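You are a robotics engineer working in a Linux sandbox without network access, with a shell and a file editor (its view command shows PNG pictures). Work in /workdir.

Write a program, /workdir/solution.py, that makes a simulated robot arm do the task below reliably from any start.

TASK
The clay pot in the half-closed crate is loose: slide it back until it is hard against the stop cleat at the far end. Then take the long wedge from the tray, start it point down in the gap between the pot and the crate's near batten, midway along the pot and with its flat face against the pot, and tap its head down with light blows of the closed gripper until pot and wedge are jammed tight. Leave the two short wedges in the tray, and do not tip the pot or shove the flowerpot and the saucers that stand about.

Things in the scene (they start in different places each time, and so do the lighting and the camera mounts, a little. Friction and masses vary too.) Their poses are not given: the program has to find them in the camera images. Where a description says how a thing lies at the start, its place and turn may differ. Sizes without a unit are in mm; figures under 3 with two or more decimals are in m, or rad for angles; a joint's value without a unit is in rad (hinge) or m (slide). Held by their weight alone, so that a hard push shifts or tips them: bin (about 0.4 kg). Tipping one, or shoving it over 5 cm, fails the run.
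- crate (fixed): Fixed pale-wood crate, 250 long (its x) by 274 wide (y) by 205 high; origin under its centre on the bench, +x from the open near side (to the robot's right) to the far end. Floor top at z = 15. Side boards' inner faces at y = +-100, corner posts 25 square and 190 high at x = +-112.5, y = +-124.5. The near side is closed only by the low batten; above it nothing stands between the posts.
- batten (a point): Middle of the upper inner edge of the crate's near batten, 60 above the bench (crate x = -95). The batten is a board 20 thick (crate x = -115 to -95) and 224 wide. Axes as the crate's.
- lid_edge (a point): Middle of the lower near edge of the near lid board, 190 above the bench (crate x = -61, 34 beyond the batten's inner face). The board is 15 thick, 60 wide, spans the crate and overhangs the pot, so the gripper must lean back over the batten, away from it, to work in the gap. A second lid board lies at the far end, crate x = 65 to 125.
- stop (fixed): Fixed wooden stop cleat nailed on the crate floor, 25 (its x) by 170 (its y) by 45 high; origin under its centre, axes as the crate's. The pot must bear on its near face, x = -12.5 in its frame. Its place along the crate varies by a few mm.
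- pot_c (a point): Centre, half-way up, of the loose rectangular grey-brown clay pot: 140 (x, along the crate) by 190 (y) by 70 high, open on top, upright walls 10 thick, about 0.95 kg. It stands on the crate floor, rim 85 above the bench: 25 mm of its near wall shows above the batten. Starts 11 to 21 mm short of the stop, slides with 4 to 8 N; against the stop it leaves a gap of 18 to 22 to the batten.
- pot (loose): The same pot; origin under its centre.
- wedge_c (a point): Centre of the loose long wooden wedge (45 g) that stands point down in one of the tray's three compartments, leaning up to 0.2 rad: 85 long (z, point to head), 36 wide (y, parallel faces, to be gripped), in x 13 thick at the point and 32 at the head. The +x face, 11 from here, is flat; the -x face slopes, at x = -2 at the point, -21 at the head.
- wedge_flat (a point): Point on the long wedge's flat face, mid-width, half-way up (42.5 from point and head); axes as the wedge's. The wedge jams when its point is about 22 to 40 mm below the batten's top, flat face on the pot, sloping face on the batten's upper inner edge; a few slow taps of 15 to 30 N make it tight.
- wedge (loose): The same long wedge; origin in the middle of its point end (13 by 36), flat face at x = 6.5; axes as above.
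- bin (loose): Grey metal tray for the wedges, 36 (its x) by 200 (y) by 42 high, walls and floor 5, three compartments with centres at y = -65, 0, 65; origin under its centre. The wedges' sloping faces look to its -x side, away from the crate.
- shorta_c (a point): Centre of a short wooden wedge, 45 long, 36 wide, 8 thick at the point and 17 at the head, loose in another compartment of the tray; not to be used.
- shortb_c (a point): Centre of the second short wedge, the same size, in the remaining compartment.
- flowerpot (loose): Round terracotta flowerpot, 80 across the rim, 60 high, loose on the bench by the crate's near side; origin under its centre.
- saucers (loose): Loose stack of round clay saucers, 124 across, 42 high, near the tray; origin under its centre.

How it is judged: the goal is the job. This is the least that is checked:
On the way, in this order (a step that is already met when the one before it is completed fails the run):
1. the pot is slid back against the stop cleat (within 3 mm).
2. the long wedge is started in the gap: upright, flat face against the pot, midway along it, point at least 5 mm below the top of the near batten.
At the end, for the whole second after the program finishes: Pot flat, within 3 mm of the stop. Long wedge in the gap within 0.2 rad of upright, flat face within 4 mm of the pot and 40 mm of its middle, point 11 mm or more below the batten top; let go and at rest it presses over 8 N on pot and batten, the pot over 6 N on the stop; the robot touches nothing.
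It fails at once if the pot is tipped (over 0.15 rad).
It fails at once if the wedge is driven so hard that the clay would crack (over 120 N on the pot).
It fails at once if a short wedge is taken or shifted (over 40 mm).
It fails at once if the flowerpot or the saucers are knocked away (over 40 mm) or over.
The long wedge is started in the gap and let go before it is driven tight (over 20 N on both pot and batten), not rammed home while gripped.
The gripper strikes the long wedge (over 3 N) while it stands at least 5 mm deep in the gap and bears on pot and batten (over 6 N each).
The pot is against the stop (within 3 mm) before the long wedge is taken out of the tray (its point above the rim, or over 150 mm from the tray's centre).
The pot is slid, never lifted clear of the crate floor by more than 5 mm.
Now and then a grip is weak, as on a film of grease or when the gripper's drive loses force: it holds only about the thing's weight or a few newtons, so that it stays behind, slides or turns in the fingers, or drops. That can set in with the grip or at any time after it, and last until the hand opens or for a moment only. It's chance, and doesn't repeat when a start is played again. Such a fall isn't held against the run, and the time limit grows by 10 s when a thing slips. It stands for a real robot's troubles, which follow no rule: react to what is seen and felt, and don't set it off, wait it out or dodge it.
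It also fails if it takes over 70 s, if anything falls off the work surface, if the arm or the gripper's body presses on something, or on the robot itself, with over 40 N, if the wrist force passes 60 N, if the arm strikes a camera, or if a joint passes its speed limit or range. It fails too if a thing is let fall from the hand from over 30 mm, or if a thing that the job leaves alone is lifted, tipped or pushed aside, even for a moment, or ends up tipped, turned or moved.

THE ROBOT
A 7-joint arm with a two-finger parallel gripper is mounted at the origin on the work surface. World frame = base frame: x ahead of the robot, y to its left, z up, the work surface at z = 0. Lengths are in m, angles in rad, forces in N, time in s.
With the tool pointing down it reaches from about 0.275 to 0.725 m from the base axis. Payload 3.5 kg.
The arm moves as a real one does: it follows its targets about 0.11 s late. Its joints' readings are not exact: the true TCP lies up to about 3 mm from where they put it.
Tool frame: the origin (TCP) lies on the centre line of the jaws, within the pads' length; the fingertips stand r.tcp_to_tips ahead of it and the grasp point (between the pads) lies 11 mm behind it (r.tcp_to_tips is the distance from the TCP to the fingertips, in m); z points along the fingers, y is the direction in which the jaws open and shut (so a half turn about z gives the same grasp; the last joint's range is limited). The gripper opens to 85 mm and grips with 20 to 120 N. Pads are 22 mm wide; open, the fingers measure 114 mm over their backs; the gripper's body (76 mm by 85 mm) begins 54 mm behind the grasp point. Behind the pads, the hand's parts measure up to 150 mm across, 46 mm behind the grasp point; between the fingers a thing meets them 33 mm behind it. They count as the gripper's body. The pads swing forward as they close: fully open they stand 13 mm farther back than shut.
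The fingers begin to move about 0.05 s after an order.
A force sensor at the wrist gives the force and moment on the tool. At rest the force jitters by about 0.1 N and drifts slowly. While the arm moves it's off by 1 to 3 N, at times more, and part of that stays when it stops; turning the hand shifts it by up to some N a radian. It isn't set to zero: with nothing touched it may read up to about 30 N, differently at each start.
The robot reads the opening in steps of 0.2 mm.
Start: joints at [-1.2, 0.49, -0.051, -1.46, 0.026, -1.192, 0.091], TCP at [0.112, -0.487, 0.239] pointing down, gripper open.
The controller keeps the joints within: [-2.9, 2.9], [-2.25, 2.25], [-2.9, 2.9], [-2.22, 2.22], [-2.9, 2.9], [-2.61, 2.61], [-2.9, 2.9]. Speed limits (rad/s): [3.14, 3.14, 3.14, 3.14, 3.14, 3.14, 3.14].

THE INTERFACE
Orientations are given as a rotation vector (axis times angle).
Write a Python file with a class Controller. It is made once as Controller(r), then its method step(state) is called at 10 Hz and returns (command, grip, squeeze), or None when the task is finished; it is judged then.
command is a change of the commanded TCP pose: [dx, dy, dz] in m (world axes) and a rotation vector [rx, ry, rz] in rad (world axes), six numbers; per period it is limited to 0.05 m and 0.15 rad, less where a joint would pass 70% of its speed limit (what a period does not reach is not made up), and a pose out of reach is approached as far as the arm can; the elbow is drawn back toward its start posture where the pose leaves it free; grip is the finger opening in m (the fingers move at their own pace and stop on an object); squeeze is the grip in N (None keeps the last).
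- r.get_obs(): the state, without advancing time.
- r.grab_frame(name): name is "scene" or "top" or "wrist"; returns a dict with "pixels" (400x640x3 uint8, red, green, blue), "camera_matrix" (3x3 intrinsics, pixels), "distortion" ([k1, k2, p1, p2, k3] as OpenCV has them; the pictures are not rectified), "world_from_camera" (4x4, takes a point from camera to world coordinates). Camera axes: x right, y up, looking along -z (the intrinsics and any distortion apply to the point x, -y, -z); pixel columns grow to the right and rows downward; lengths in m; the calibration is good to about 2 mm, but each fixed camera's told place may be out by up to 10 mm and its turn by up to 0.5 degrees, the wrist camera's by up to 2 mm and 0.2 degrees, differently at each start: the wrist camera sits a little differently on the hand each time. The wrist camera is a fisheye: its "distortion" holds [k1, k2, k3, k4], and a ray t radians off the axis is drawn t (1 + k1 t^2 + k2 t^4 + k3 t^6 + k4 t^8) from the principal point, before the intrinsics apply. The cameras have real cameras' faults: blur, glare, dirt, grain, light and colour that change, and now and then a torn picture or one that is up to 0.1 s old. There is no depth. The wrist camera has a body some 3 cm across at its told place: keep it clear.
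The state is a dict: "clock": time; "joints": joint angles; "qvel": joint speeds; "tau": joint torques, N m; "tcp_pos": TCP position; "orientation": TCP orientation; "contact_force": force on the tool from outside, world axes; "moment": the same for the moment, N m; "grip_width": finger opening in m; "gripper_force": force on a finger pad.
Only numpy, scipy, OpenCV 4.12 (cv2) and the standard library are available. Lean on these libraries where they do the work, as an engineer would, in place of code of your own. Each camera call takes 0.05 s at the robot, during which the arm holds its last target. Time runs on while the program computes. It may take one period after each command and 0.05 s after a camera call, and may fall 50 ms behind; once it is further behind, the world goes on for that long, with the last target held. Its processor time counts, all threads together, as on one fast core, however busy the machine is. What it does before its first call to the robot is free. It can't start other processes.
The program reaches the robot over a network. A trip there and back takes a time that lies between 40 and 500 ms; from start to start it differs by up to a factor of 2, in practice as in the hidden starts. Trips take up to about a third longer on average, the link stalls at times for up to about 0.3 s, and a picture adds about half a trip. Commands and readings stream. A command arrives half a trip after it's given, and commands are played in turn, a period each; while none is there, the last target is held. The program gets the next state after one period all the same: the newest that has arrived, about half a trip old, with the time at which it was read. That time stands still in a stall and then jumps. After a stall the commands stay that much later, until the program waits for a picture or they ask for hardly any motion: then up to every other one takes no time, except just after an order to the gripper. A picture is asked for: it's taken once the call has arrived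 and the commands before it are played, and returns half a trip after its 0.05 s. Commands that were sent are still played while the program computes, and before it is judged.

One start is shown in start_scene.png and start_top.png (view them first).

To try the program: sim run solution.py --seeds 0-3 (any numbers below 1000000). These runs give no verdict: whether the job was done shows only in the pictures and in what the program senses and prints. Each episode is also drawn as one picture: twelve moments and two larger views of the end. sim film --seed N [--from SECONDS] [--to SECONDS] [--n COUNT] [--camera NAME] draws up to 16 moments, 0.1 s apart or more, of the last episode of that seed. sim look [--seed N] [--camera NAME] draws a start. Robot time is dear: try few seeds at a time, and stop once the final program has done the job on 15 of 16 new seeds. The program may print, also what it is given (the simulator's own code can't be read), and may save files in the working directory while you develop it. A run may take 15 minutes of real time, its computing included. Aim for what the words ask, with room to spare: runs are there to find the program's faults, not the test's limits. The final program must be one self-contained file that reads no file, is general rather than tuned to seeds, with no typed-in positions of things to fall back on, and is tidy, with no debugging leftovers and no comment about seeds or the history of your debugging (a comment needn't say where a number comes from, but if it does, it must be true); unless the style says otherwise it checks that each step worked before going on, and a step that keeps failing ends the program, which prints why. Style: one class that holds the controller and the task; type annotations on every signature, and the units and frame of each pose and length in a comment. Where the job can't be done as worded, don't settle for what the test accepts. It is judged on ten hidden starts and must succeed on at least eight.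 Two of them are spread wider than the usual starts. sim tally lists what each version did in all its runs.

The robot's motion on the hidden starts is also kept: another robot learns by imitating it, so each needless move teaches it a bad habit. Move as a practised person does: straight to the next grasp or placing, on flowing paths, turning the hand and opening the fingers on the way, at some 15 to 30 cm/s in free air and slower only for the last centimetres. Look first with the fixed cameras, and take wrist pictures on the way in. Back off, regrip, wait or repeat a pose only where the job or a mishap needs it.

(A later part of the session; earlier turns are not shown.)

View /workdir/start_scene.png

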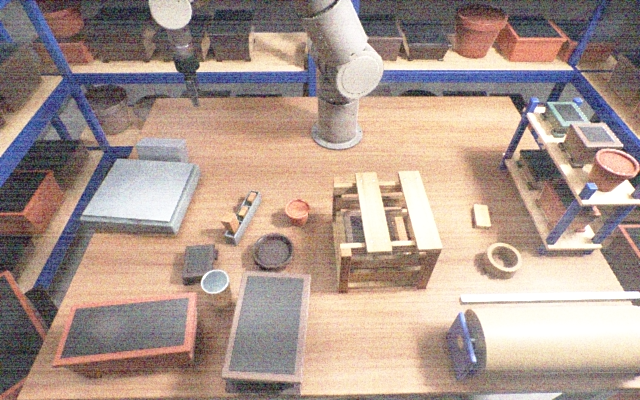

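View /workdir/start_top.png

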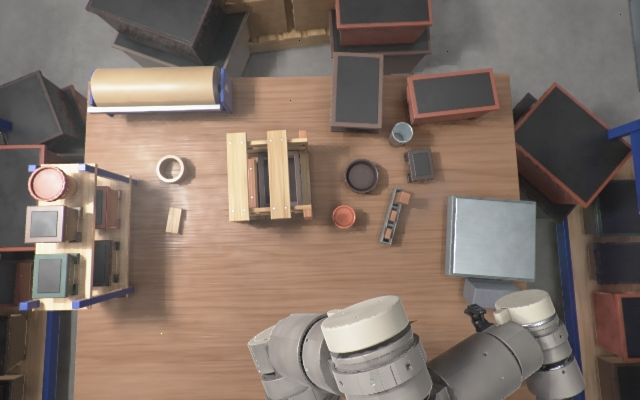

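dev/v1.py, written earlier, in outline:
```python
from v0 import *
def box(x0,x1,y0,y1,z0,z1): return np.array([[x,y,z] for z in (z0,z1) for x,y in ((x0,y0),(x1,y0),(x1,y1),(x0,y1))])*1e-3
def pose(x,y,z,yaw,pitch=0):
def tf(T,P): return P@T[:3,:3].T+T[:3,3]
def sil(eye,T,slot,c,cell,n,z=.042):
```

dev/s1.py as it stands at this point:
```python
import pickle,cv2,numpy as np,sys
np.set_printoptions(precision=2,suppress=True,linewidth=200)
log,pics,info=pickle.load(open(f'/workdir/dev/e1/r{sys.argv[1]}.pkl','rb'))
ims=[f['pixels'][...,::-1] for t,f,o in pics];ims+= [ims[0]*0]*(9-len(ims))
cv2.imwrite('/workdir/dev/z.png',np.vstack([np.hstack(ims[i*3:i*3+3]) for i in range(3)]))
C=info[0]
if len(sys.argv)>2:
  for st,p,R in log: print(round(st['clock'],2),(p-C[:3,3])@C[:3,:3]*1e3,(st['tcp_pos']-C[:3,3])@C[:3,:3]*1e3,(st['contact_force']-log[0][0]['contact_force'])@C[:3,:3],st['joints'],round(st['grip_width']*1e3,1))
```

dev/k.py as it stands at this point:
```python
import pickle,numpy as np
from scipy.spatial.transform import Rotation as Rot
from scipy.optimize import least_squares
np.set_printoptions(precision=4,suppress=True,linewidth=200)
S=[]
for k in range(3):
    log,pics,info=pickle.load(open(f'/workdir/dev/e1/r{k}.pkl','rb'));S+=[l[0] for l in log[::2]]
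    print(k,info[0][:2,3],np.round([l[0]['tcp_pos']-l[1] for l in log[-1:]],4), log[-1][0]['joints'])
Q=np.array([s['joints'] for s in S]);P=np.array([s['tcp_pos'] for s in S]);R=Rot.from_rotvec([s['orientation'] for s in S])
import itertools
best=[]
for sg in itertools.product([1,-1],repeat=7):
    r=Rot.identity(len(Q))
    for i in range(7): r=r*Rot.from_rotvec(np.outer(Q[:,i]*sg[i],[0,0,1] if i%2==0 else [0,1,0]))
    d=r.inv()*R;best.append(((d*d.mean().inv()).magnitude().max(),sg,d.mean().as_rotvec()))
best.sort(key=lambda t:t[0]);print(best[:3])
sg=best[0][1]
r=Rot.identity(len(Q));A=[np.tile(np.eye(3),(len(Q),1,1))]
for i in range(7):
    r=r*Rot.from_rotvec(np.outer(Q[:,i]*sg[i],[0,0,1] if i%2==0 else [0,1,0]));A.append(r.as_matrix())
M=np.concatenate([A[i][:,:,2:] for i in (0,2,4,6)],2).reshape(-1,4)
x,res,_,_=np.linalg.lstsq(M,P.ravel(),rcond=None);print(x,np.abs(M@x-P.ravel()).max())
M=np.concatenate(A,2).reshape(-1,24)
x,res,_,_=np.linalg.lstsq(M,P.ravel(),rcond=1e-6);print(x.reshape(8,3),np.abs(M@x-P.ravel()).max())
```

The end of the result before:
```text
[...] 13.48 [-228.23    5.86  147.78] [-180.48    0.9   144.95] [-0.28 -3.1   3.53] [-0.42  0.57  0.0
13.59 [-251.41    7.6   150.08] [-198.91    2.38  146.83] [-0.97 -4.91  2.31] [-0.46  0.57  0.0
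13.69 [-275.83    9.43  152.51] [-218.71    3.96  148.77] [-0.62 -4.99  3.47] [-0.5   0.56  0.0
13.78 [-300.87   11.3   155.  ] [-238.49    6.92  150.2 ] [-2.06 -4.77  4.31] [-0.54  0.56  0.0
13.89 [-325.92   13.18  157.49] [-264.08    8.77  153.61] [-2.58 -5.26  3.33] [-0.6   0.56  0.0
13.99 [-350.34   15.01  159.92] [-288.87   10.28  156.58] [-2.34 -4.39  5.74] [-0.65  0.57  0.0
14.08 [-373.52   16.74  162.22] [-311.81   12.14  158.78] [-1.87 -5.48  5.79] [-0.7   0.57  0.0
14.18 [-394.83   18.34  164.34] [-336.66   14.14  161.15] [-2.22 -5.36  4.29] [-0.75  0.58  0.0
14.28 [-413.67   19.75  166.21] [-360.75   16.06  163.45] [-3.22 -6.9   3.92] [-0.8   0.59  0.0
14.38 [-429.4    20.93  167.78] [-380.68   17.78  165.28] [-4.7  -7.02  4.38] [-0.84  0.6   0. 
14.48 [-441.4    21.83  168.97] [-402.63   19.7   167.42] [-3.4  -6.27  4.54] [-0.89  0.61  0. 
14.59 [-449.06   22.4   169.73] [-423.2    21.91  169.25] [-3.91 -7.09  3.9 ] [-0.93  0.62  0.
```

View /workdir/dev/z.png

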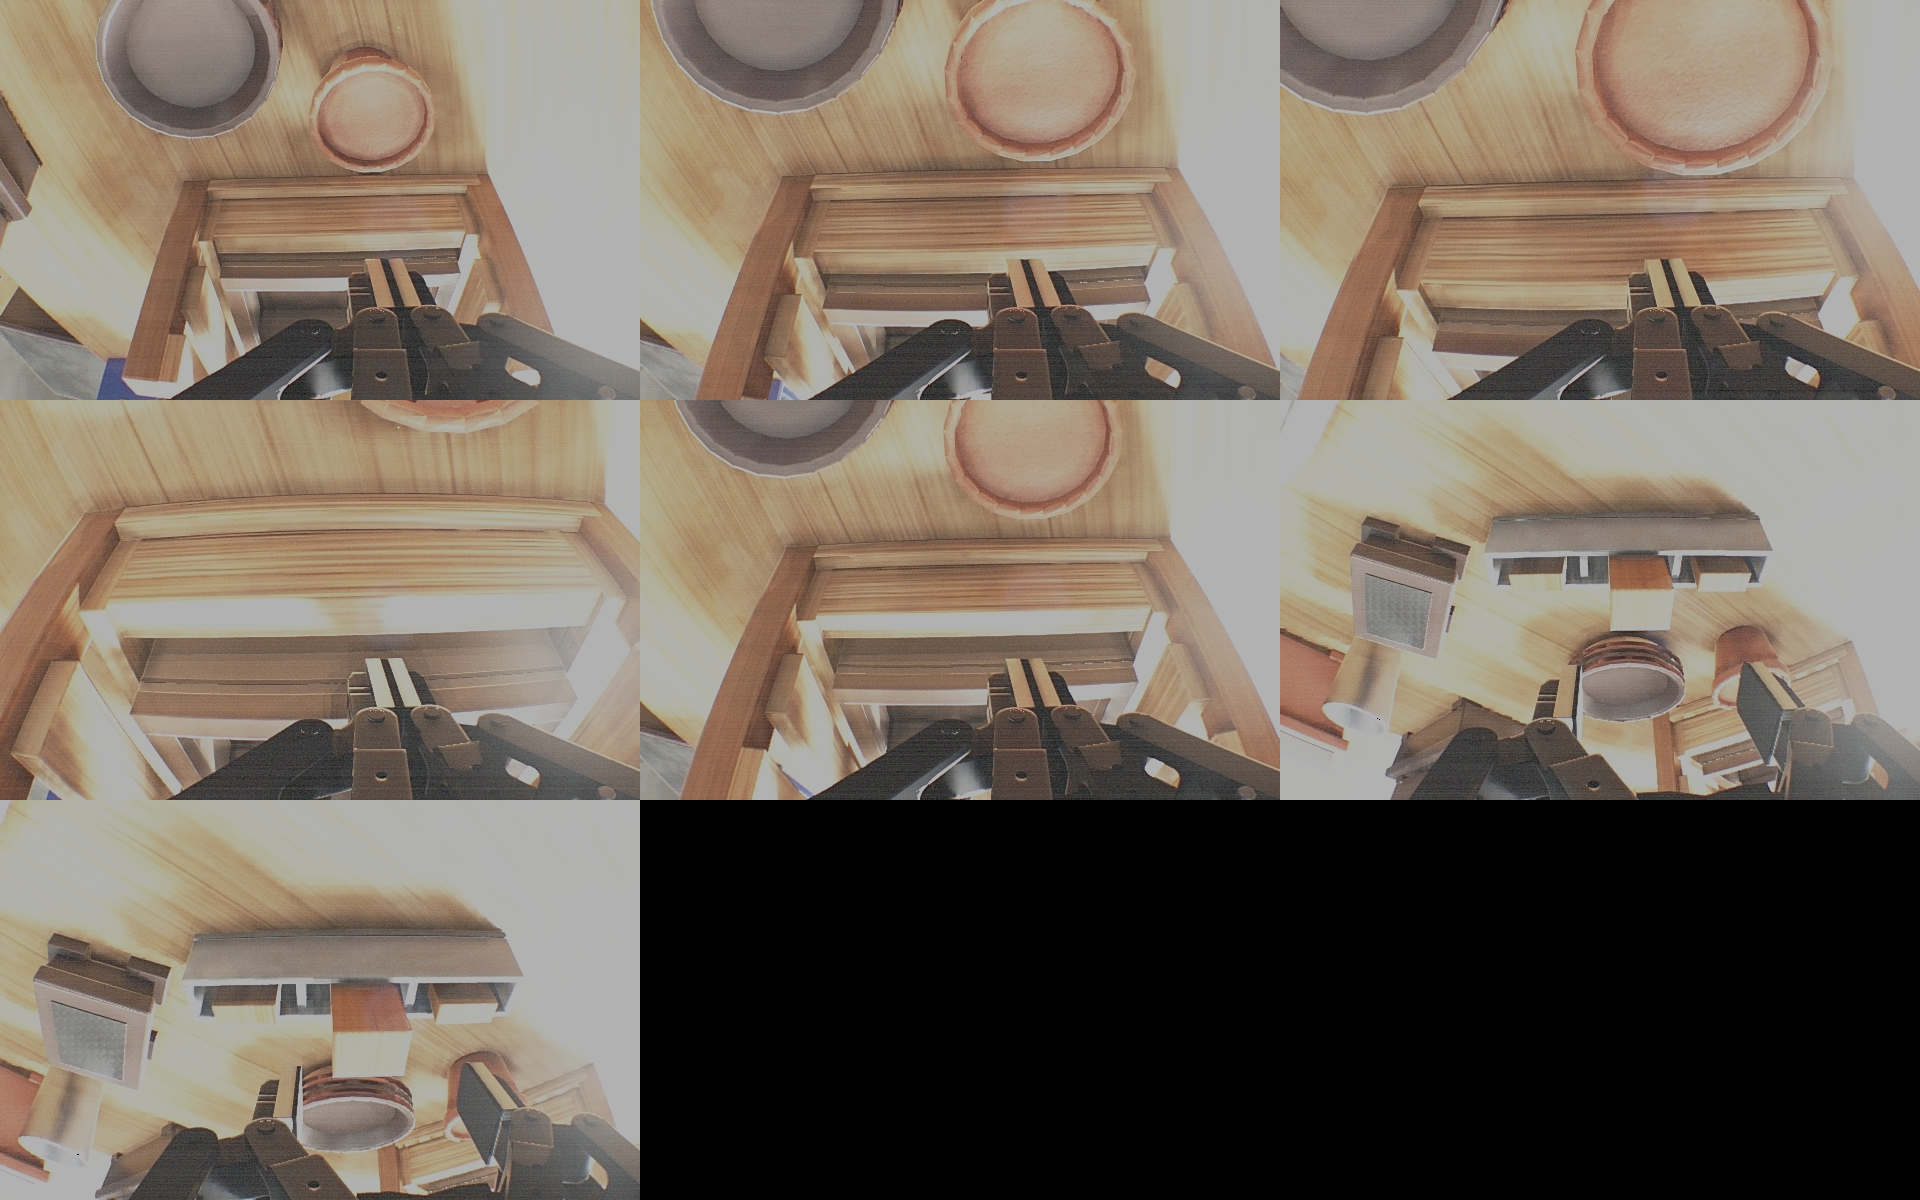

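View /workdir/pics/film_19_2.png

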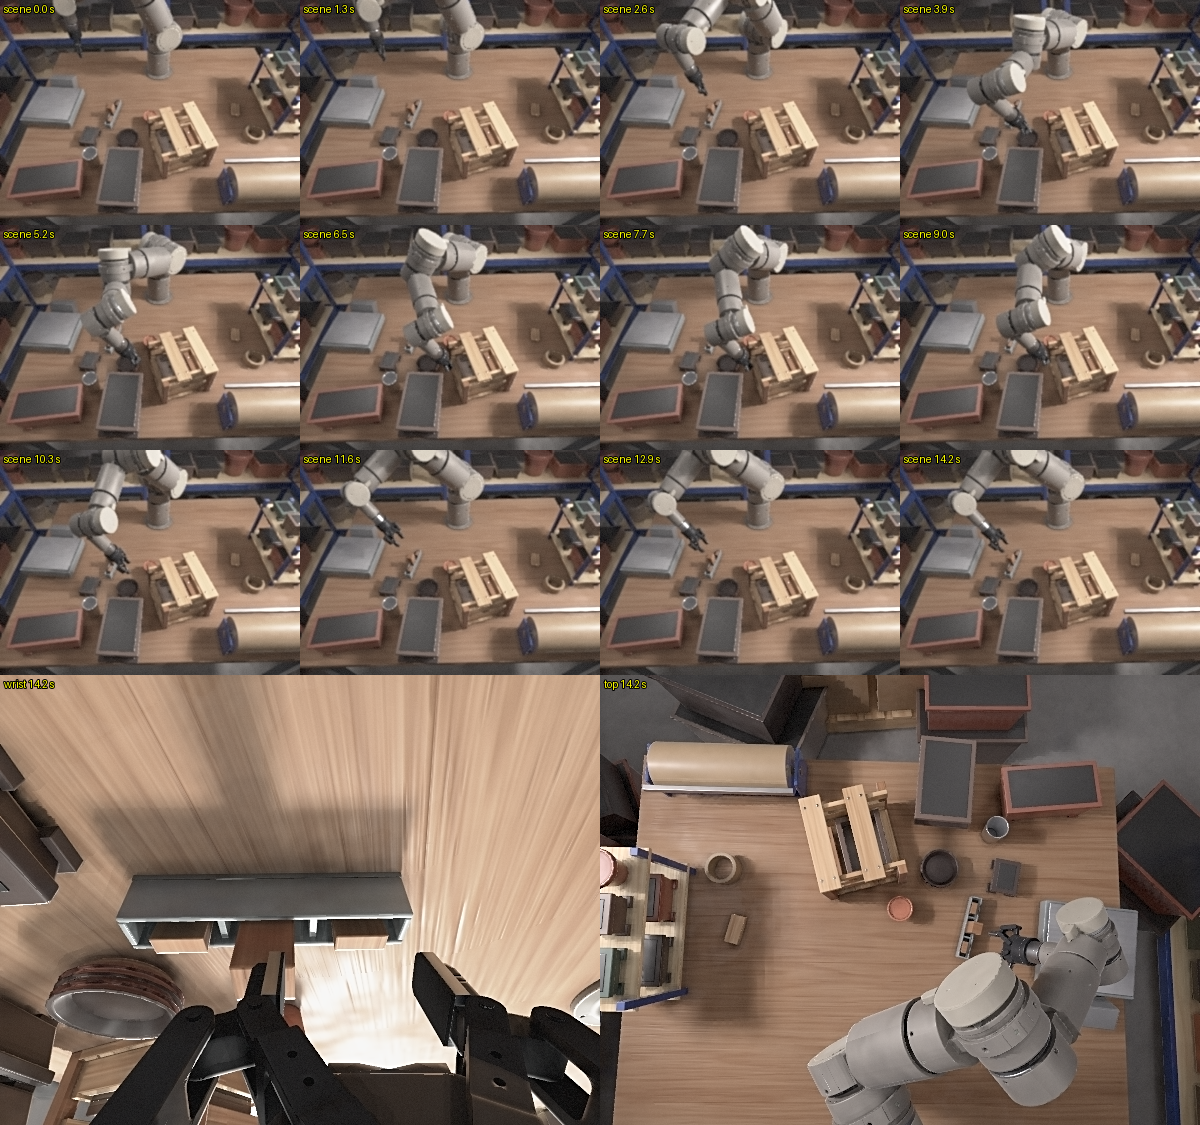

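```bash
cd /workdir/dev; cat > z2.py <<'E'
import pickle,cv2,numpy as np
d=pickle.load(open('data/c04.pkl','rb'))
a=cv2.resize(d['top']['pixels'][30:230,300:550,::-1],None,fx=4,fy=4,interpolation=cv2.INTER_CUBIC)
b=cv2.resize(d['scene']['pixels'][200:400,80:330,::-1],None,fx=4,fy=4,interpolation=cv2.INTER_CUBIC)
cv2.imwrite('z.png',np.hstack([a,b]))
E
python3 z2.py; cat > k2.py <<'E'
import numpy as np
from scipy.spatial.transform import Rotation as Rot
np.set_printoptions(precision=3,suppress=True,linewidth=200)
LINK=np.array([[0,.1194,.3448],[0,0,.4166],[0,-.0994,0],[0,0,.3312],[0,-.076,0],[0,0,.353],[0,0,0]])
AX=np.array([[0,0,1],[0,1,0],[0,0,1],[0,-1,0],[0,0,1],[0,-1,0],[0,0,1.]])
def fk(q):
    R=np.eye(3);p=np.zeros(3);ps=[];ax=[]
    for a,l,t in zip(AX,LINK,q):
        ps.append(p);ax.append(R@a);R=R@Rot.from_rotvec(a*t).as_matrix();p=p+R@l
    J=np.vstack([np.cross(ax,p-np.array(ps)).T,np.array(ax).T])
    return p,R@np.diag([-1,-1,1]),J
q0=np.array([-1.2,.49,-.051,-1.46,.026,-1.192,.091])
def hand(yaw,lean): return (Rot.from_euler('ZY',[yaw,-lean])*Rot.from_matrix(np.diag([-1.,1,-1]))).as_matrix()
def ik(p,R):
    q=q0.copy()
    for i in range(300):
        pp,RR,J=fk(q);e=np.r_[p-pp,Rot.from_matrix(R@RR.T).as_rotvec()];e*=min(1,.05/np.linalg.norm(e))
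        Ji=J.T@np.linalg.inv(J@J.T+1e-4*np.eye(6));q+=Ji@e+(np.eye(7)-np.linalg.pinv(J)@J)@(q0-q)*.05*(i<250)
    return q,np.linalg.norm(p-pp)
if __name__=='__main__':
  print(fk(q0)[0])
  for c,yaw in (((.671,.078),.25),((.655,.10),-.15),((.63,.215),-.2),((.5,.06),0)):
    yaw+=np.pi/2;ex=np.array([np.cos(yaw),np.sin(yaw),0])
    for lean in (.3,.44):
      for x,z in ((-.09,.08),(-.09,.15),(-.14,.16)):
        p=np.r_[c,z]+x*ex;R=hand(yaw,lean);q,e=ik(p,R);w=p-.353*R[:,2]-[0,0,.3448]
        print(c,lean,x,z,q,round(e,4),round(np.linalg.norm(w),3))
E
python3 k2.py
```

View /workdir/dev/z.png

```text
[ 0.112 -0.487  0.239]
(0.671, 0.078) 0.3 -0.09 0.08 [-0.238  1.107  0.5   -0.683 -0.152 -1.48   1.358] 0.0 0.731
(0.671, 0.078) 0.3 -0.09 0.15 [-0.258  1.035  0.595 -0.622 -0.207 -1.622  1.403] 0.0 0.741
(0.671, 0.078) 0.3 -0.14 0.16 [-0.39   1.08   0.946 -0.525 -0.51  -1.778  1.408] 0.0 0.764
(0.671, 0.078) 0.44 -0.09 0.08 [-0.341  1.166  0.711 -0.584 -0.216 -1.614  1.346] 0.0 0.749
(0.671, 0.078) 0.44 -0.09 0.15 [-0.37   1.09   0.846 -0.546 -0.294 -1.745  1.41 ] 0.0 0.757
(0.671, 0.078) 0.44 -0.14 0.16 [-0.558  1.179  1.499 -0.511 -0.852 -1.961  1.46 ] 0.0 0.782
(0.655, 0.1) 0.3 -0.09 0.08 [-0.141  0.913  0.16  -1.129  0.195 -1.082  1.587] 0.0 0.637
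(0.655, 0.1) 0.3 -0.09 0.15 [-0.159  0.819  0.201 -1.088  0.162 -1.21   1.642] 0.0 0.649
(0.655, 0.1) 0.3 -0.14 0.16 [-0.242  0.811  0.211 -1.071  0.155 -1.258  1.577] 0.0 0.653
(0.655, 0.1) 0.44 -0.09 0.08 [-0.261  0.917  0.243 -1.139  0.278 -1.099  1.481] 0.0 0.637
(0.655, 0.1) 0.44 -0.09 0.15 [-0.274  0.822  0.273 -1.103  0.257 -1.218  1.545] 0.0 0.646
(0.655, 0.1) 0.44 -0.14 0.16 [-0.355  0.822  0.284 -1.07   0.243 -1.281  1.491] 0.0 0.654
(0.63, 0.215) 0.3 -0.09 0.08 [ 0.089  0.851  0.076 -1.277  0.282 -0.934  1.748] 0.0 0.596
(0.63, 0.215) 0.3 -0.09 0.15 [ 0.063  0.745  0.125 -1.247  0.226 -1.06   1.82 ] 0.0 0.609
(0.63, 0.215) 0.3 -0.14 0.16 [-0.022  0.71   0.128 -1.279  0.233 -1.085  1.74 ] 0.0 0.602
(0.63, 0.215) 0.44 -0.09 0.08 [-0.044  0.833  0.163 -1.33   0.39  -0.907  1.599] 0.0 0.585
(0.63, 0.215) 0.44 -0.09 0.15 [-0.061  0.725  0.196 -1.303  0.344 -1.024  1.683] 0.0 0.596
(0.63, 0.215) 0.44 -0.14 0.16 [-0.15   0.699  0.199 -1.32   0.347 -1.069  1.61 ] 0.0 0.592
(0.5, 0.06) 0.3 -0.09 0.08 [-0.21   0.715  0.074 -1.57   0.311 -0.929  1.222] 0.0 0.523
(0.5, 0.06) 0.3 -0.09 0.15 [-0.238  0.592  0.119 -1.54   0.264 -1.07   1.3  ] 0.0 0.537
(0.5, 0.06) 0.3 -0.14 0.16 [-0.333  0.607  0.127 -1.478  0.243 -1.141  1.234] 0.0 0.554
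(0.5, 0.06) 0.44 -0.09 0.08 [-0.355  0.742  0.161 -1.538  0.38  -1.008  1.113] 0.0 0.534
(0.5, 0.06) 0.44 -0.09 0.15 [-0.371  0.625  0.187 -1.506  0.354 -1.142  1.188] 0.0 0.546
(0.5, 0.06) 0.44 -0.14 0.16 [-0.458  0.647  0.192 -1.43   0.324 -1.225  1.141] 0.0 0.567
```

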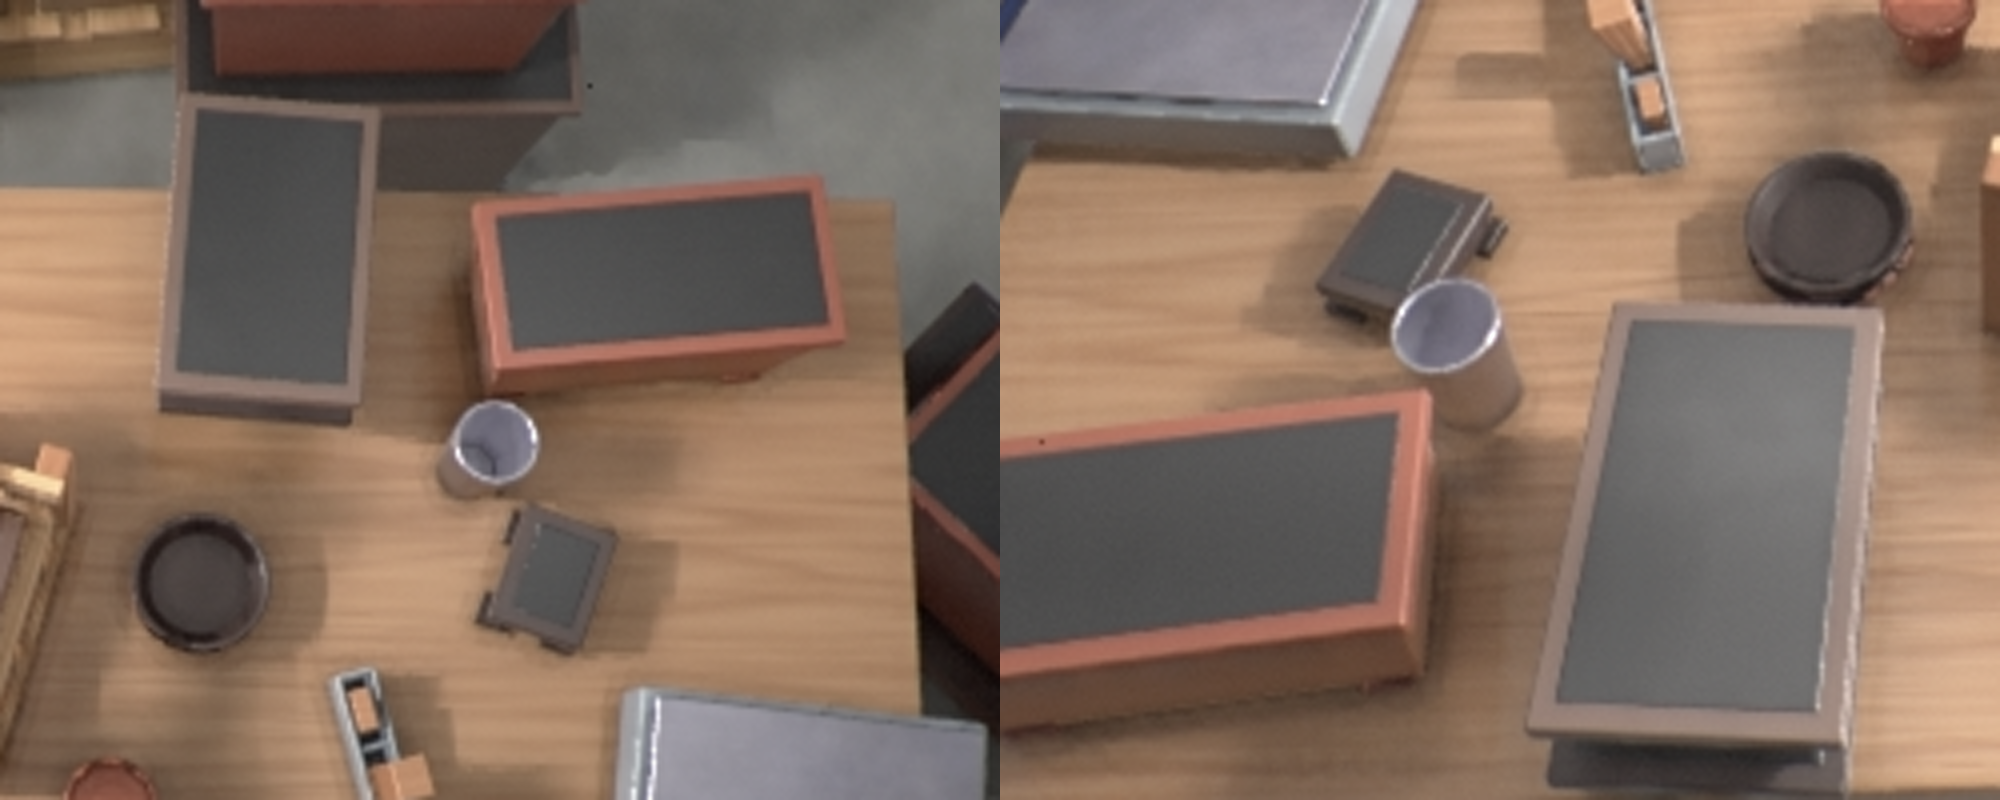

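```bash
cd /workdir/dev; cat > t.py <<'E'
from v1 import *
from scipy.optimize import least_squares
d=pickle.load(open('data/c04.pkl','rb'))
for n,a,b in (('trough',(160,383),(882,310)),('trough',(360,403),(612,303)),('cup',(497,440),(448,325)),('small',(562,578),(408,240)),('scale',(650,695),(325,103)),('red',(487,368),(428,392)),('saucer',(202,582),(828,220))):
    a=np.array(a)/4+[300,30]-.375;b=np.array(b)/4+[80,200]-.375
    r=least_squares(lambda p:np.r_[project(d['top'],p)-a,project(d['scene'],p)-b],[.6,0,.1]);print(n,r.x.round(3),r.fun.round(1))
E
python3 t.py; python3 s1.py 2
```

View /workdir/dev/z.png

```text
trough [ 0.735 -0.103  0.152] [-1.   0.  -0.8  0. ]
trough [ 0.721 -0.271  0.146] [ 0.8 -0.1  0.7  0. ]
cup [ 0.705 -0.393  0.096] [ 0.2 -0.   0.2  0. ]
small [ 0.598 -0.461  0.038] [-0.5  0.1 -0.5 -0. ]
scale [ 0.494 -0.531  0.07 ] [ 2.  -0.3  1.8  0.2]
red [ 0.763 -0.388  0.113] [ 1.9 -0.3  1.4  0.1]
saucer [ 0.592 -0.148  0.04 ] [ 0.1 -0.   0.1 -0. ]
```

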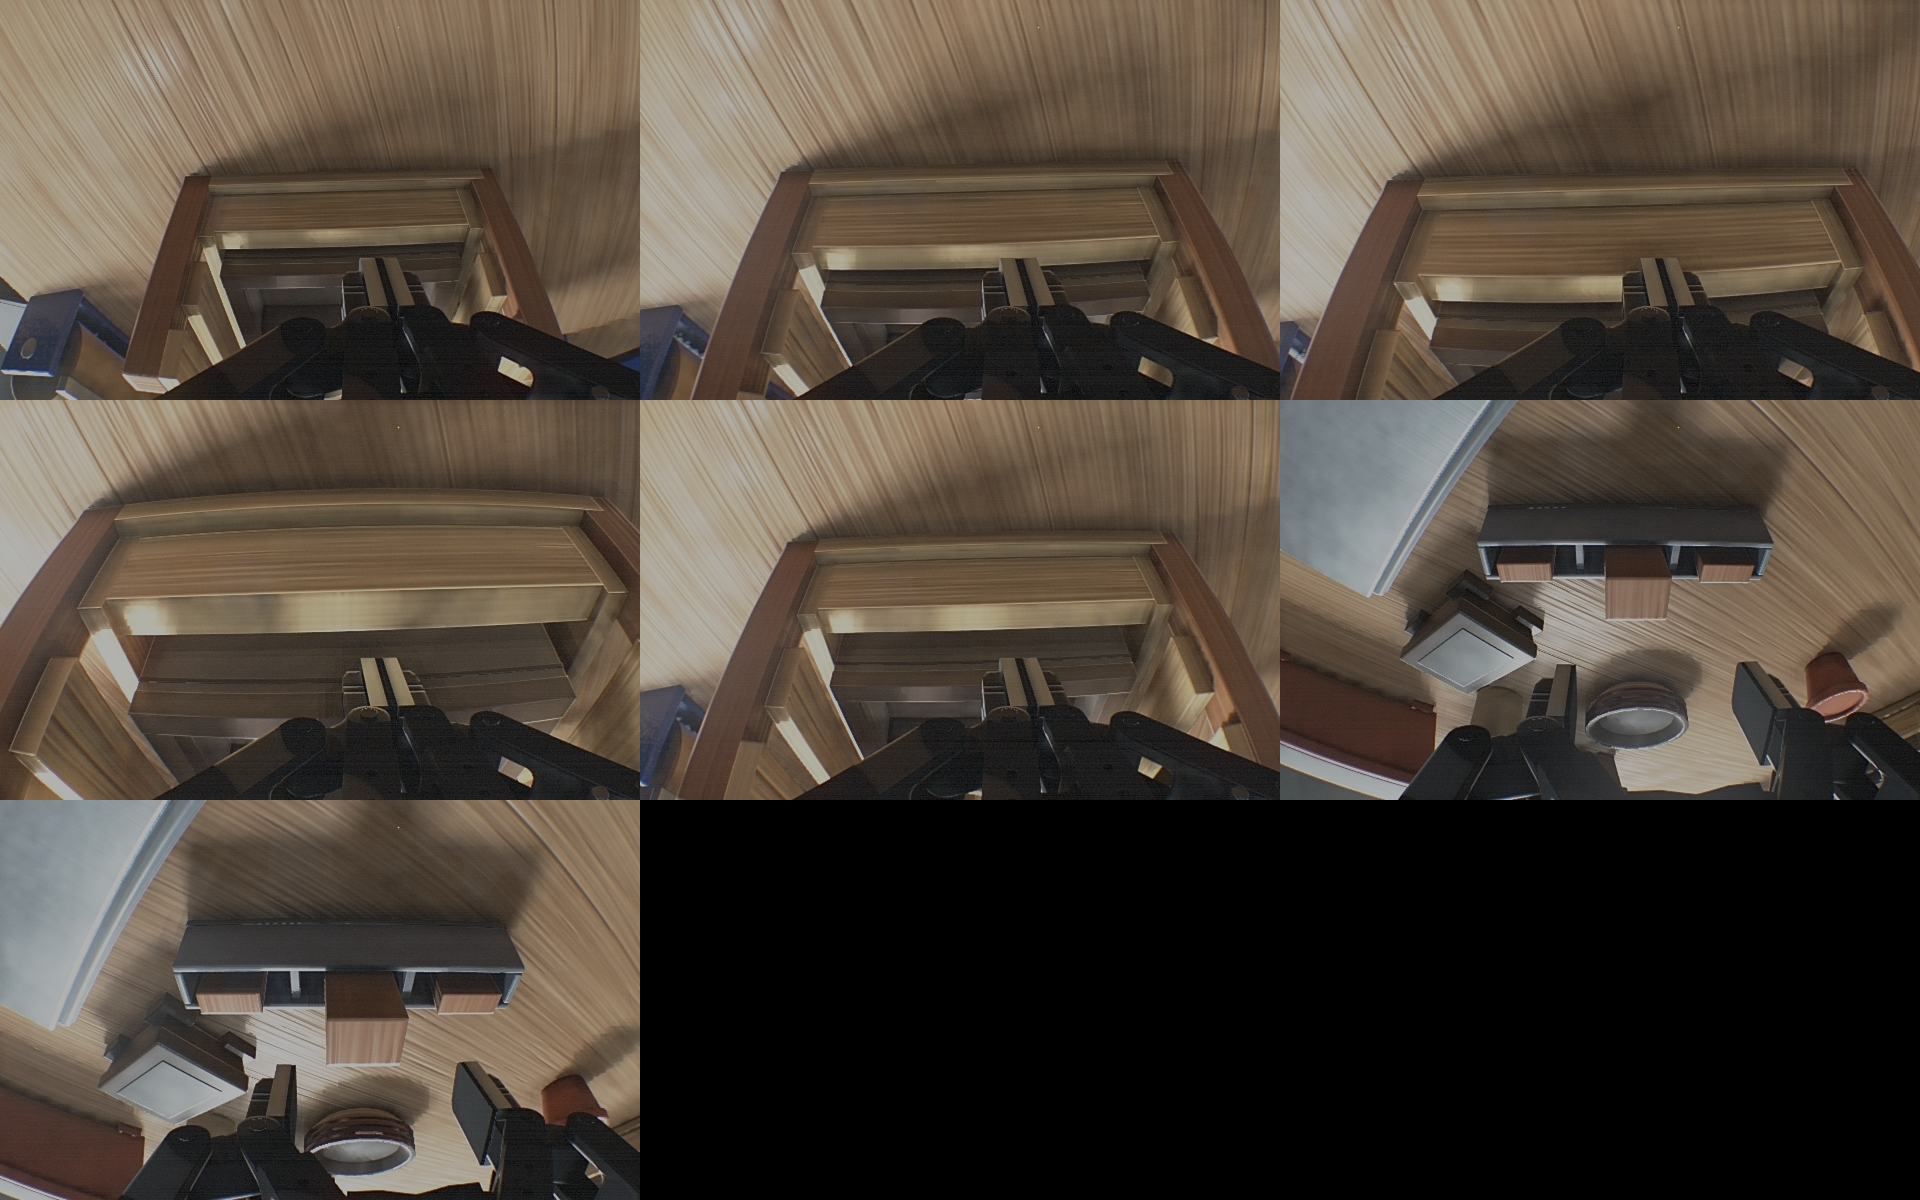

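```bash
cd /workdir/dev; cat > v2.py <<'E'
from v1 import *
from scipy.ndimage import gaussian_filter1d
np.set_printoptions(precision=3,suppress=True,linewidth=200)
EDGES=np.array([(0,1),(1,2),(2,3),(3,0),(4,5),(5,6),(6,7),(7,4),(0,4),(1,5),(2,6),(3,7)])
FACES=np.array([(0,2,1),(4,5,6),(0,1,5),(1,2,6),(2,3,7),(3,0,4)])
def hidden(eye,P,S):
    a,b,c=[S[:,FACES[:,i]] for i in range(3)]
    n=np.cross(b-a,c-a);n/=np.linalg.norm(n,axis=-1,keepdims=True)
    h=((a-eye)*n).sum(-1)-3e-4
    d=np.einsum('pk,sfk->psf',P-eye,n);d[np.abs(d)<1e-9]=1e-9
    t=h/d
    return (np.where(d<0,t,0).max(-1)<np.minimum(np.where(d>0,t,1).min(-1),1)).any(1)
def fit(f,model,p0,sig,block,reach=(40,12,5),rng=np.random.default_rng(0)):
    img=cv2.GaussianBlur(f['pixels'].astype(np.float32),(0,0),.7)
    img=np.log(img+20)@np.float32([[.4,1.6,0],[.4,-1.6,1.3],[.2,0,-1.3]]).astype(np.float32)
    p0=np.array(p0,float);sig=np.array(sig,float);p=p0.copy();eye=f['world_from_camera'][:3,3]
    for it,R in enumerate(reach):
        S=model(p);A=S[:,EDGES[:,0]].reshape(-1,3);B=S[:,EDGES[:,1]].reshape(-1,3)
        L=np.linalg.norm(B-A,axis=1)/np.linalg.norm((A+B)/2-eye,axis=1)*f['camera_matrix'][0,0]
        k=np.maximum(np.round(L/16),1).astype(int);e=np.repeat(np.arange(len(k)),k);u=np.concatenate([(np.arange(m)+.5)/m for m in k])
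        at=lambda S,u:S[:,EDGES[:,0]].reshape(-1,3)[e]*(1-u[:,None])+S[:,EDGES[:,1]].reshape(-1,3)[e]*u[:,None]
        P=at(S,u);c=project(f,P)
        ok=(c>6).all(1)&(c<[633,393]).all(1)&(L[e]>9)
        ok[ok]=~hidden(eye,P[ok],np.concatenate([S,block]))
        e,u,c=e[ok],u[ok],c[ok]
        t=project(f,at(S,u+.4/k[e]))-project(f,at(S,u-.4/k[e]));n=t[:,::-1]*[1,-1]/np.linalg.norm(t,axis=1,keepdims=True)
        J=np.stack([((project(f,at(model(p+d*.05),u))-c)*n).sum(1)/.05 for d in np.diag(sig)])
        s=np.arange(-R-1,R+1.1,.5)
        g=(c[:,None,None]+t[:,None,None]*np.linspace(-.5,.5,7)[:,None,None]+n[:,None,None]*s[:,None]).astype(np.float32)
        v=cv2.remap(img,g.reshape(-1,len(s),2),None,cv2.INTER_LINEAR,borderMode=cv2.BORDER_REPLICATE).reshape(len(c),7,len(s),3).mean(1)
        m=np.linalg.norm(v[:,4:]-v[:,:-4],axis=-1)
        if it==0: s0=3*np.median(m)+.01
        m=m/(m+s0)
        m[:,[0,-1]]=.25
        z0=(p-p0)/sig;spread=min(1.2,R/2/np.sqrt((J**2).sum(0).mean()))
        Z=np.zeros((1,len(p)));rows=np.arange(len(c))*m.shape[1]
        w=np.minimum(1.2,R/3/np.sqrt((J**2).mean(1)+1e-9)) if it else np.full(len(p),1.2)
        for r in range(7):
            mm=gaussian_filter1d(m,max(R/8*.6**r,.7),axis=1,mode='nearest').ravel()
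            N=(3000 if r==0 else 800) if it==0 else 400
            Z=np.vstack([Z,Z[rng.integers(len(Z),size=N)]+rng.normal(size=(N,len(p)))*w*(.55**r if r==0 else .4*.6**(r-1))])
            idx=np.clip((Z.astype(np.float32)@J.astype(np.float32))*2+2*R+.5,0,4*R).astype(np.int32)
            sc=mm[idx+rows].sum(1)-.3*((Z+z0)**2).sum(1)
            o=np.argsort(-sc)[:max(40>>r,4)];Z=Z[o];best=idx[o[0]]
        p=p+Z[0]*sig
    q=m[np.arange(len(c)),best]
    return p,q,c,t
def crate(p):
    T=pose(*p[:4]);S=[box(-125,125,-112,112,0,15),box(-115,-95,-112,112,15,60),box(-125,-100,112,137,0,190),box(-125,-100,-137,-112,0,190)]
    return np.array([tf(T,s) for s in S]+[tf(T@pose(p[4]+.07,p[5],0,p[6]),box(-70,70,-95,95,15,85))])
WEDGE=box(-6.5,6.5,-18,18,0,85);WEDGE[[4,7],0]=-.0255
def tray(p):
    T=pose(*p[:4]);S=[box(-18,-13,-100,100,0,42),box(13,18,-100,100,0,42)]
    return np.array([tf(T,s) for s in S]+[tf(T@pose(p[4],p[5],.005+.0065*abs(p[7]),p[6],p[7]),WEDGE)])
def fingers(o):
    T=np.eye(4);T[:3,:3]=Rot.from_rotvec(o['orientation']).as_matrix();T[:3,3]=o['tcp_pos'];w=o['grip_width']*500
    return np.array([tf(T,b) for b in (box(-13,13,w-1,w+15,-45,9),box(-13,13,-w-15,-w+1,-45,9),box(-20,20,w-5,75,-80,-32),box(-20,20,-75,-w+5,-80,-32))])
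def draw(f,c,t,q):
    im=cv2.resize(f['pixels'][...,::-1],None,fx=1.5,fy=1.5,interpolation=cv2.INTER_CUBIC)
    for a,b,s in zip(c,t,q): cv2.line(im,np.int32(((a-b/4)*1.5+.25)*16),np.int32(((a+b/4)*1.5+.25)*16),(0,255,0) if s>.45 else (0,0,255),1,cv2.LINE_AA,4)
    return im
if __name__=='__main__':
  ims=[]
  for k in range(3):
    log,pics,(C,B,slot,fr)=pickle.load(open(f'e1/r{k}.pkl','rb'))
    for i,(tag,f,o) in enumerate(pics):
        t0=time.time()
        if tag=='tray': p0=[*B[:3,3],np.arctan2(B[1,0],B[0,0]),.005,.065*slot,0,-.1];p,q,c,t=fit(f,tray,p0,[.01,.01,.002,.03,.003,.005,.03,.06],fingers(o))
        else: p0=[*C[:3,3],np.arctan2(C[1,0],C[0,0]),-.091 if tag=='crate' else -.075,0,0];p,q,c,t=fit(f,crate,p0,[.008,.008,.002,.025,.003,.002,.01],fingers(o))
        print(k,tag,(p*1e3).round(1),((p-p0)*1e3).round(0)[:4],len(q),q.mean().round(2),round(time.time()-t0,3))
        if i in (1,5): ims.append(draw(f,c,t,q))
  cv2.imwrite('z.png',np.vstack([np.hstack(ims[i*2:i*2+2]) for i in range(3)]))
E
OMP_NUM_THREADS=1 python3 v2.py
```

View /workdir/dev/z.png

```text
0 crate [ 667.7   74.9    2.9 1842.   -91.2    0.3   -1.5] [-3. -3.  3. 21.] 164 0.45 0.032
0 crate [ 668.    75.2    2.6 1842.5  -89.9    0.3   -1.3] [-3. -3.  3. 22.] 182 0.36 0.035
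0 crate [ 667.9   75.7    1.6 1841.3  -93.2   -1.7    1.8] [-3. -2.  2. 21.] 169 0.43 0.032
0 pushed [ 667.9   76.3    1.9 1835.9  -75.5   -0.8    0.5] [-3. -2.  2. 15.] 166 0.43 0.029
0 after [ 667.6   75.5    2.9 1845.2  -76.5   -0.4   -0.1] [-3. -3.  3. 24.] 219 0.42 0.033
0 tray [ 423.  -284.     0.9 1339.5    3.8    0.1   -1.   -87.5] [-7. -2.  1.  9.] 119 0.68 0.023
0 tray [ 423.3 -283.9    0.5 1339.6    6.     0.1    5.4 -112.3] [-7. -2.  1.  9.] 130 0.66 0.022
1 crate [ 522.7  101.     1.3 1352.8  -92.5   -0.1    0.2] [ 5. -1.  1. 32.] 154 0.55 0.028
1 crate [ 522.8  100.8    1.2 1349.4  -91.5   -0.7    2.8] [ 5. -1.  1. 29.] 181 0.52 0.031
1 crate [ 522.9  100.9    0.7 1348.1  -91.1    1.8   -2.6] [ 5. -1.  1. 27.] 177 0.5 0.031
1 pushed [ 522.9   99.9    1.9 1347.   -75.8   -1.7  -11.5] [ 5. -2.  2. 26.] 273 0.52 0.039
1 after [ 522.7  100.9    1.4 1353.1  -76.6    0.6    6.1] [ 5. -1.  1. 32.] 213 0.56 0.033
1 tray [ 434.8 -290.4   -0.1  748.     6.2    3.9   -1.8 -105.3] [ 6. -0. -0. 17.] 124 0.61 0.023
1 tray [ 433.1 -290.4    1.1  746.4    8.7    2.4   -5.3 -133. ] [ 5. -0.  1. 16.] 147 0.61 0.026
2 crate [ 495.   297.1   -0.1 1310.   -90.7   -1.3    1.1] [ 2. -5. -0. 39.] 167 0.56 0.026
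2 crate [ 494.6  296.7   -0.1 1315.3  -90.9   -0.8    2.1] [ 2. -6. -0. 45.] 191 0.52 0.029
2 crate [ 495.6  296.7   -0.3 1314.6  -91.4    0.3    1. ] [ 3. -6. -0. 44.] 190 0.49 0.029
2 pushed [ 495.7  295.8    1.2 1307.4  -77.8    0.4   -3.5] [ 3. -6.  1. 37.] 273 0.59 0.037
2 after [ 495.3  296.6   -0.2 1308.6  -74.1   -1.9   -5.2] [ 3. -6. -0. 38.] 225 0.56 0.033
2 tray [ 395.6 -389.     0.8  629.7    3.1    2.2   -3.4  -98.1] [-0. -9.  1. -1.] 127 0.68 0.023
2 tray [ 396.  -388.8    0.   630.     3.1    2.3   -3.1  -93. ] [-0. -9.  0. -1.] 148 0.66 0.025
```

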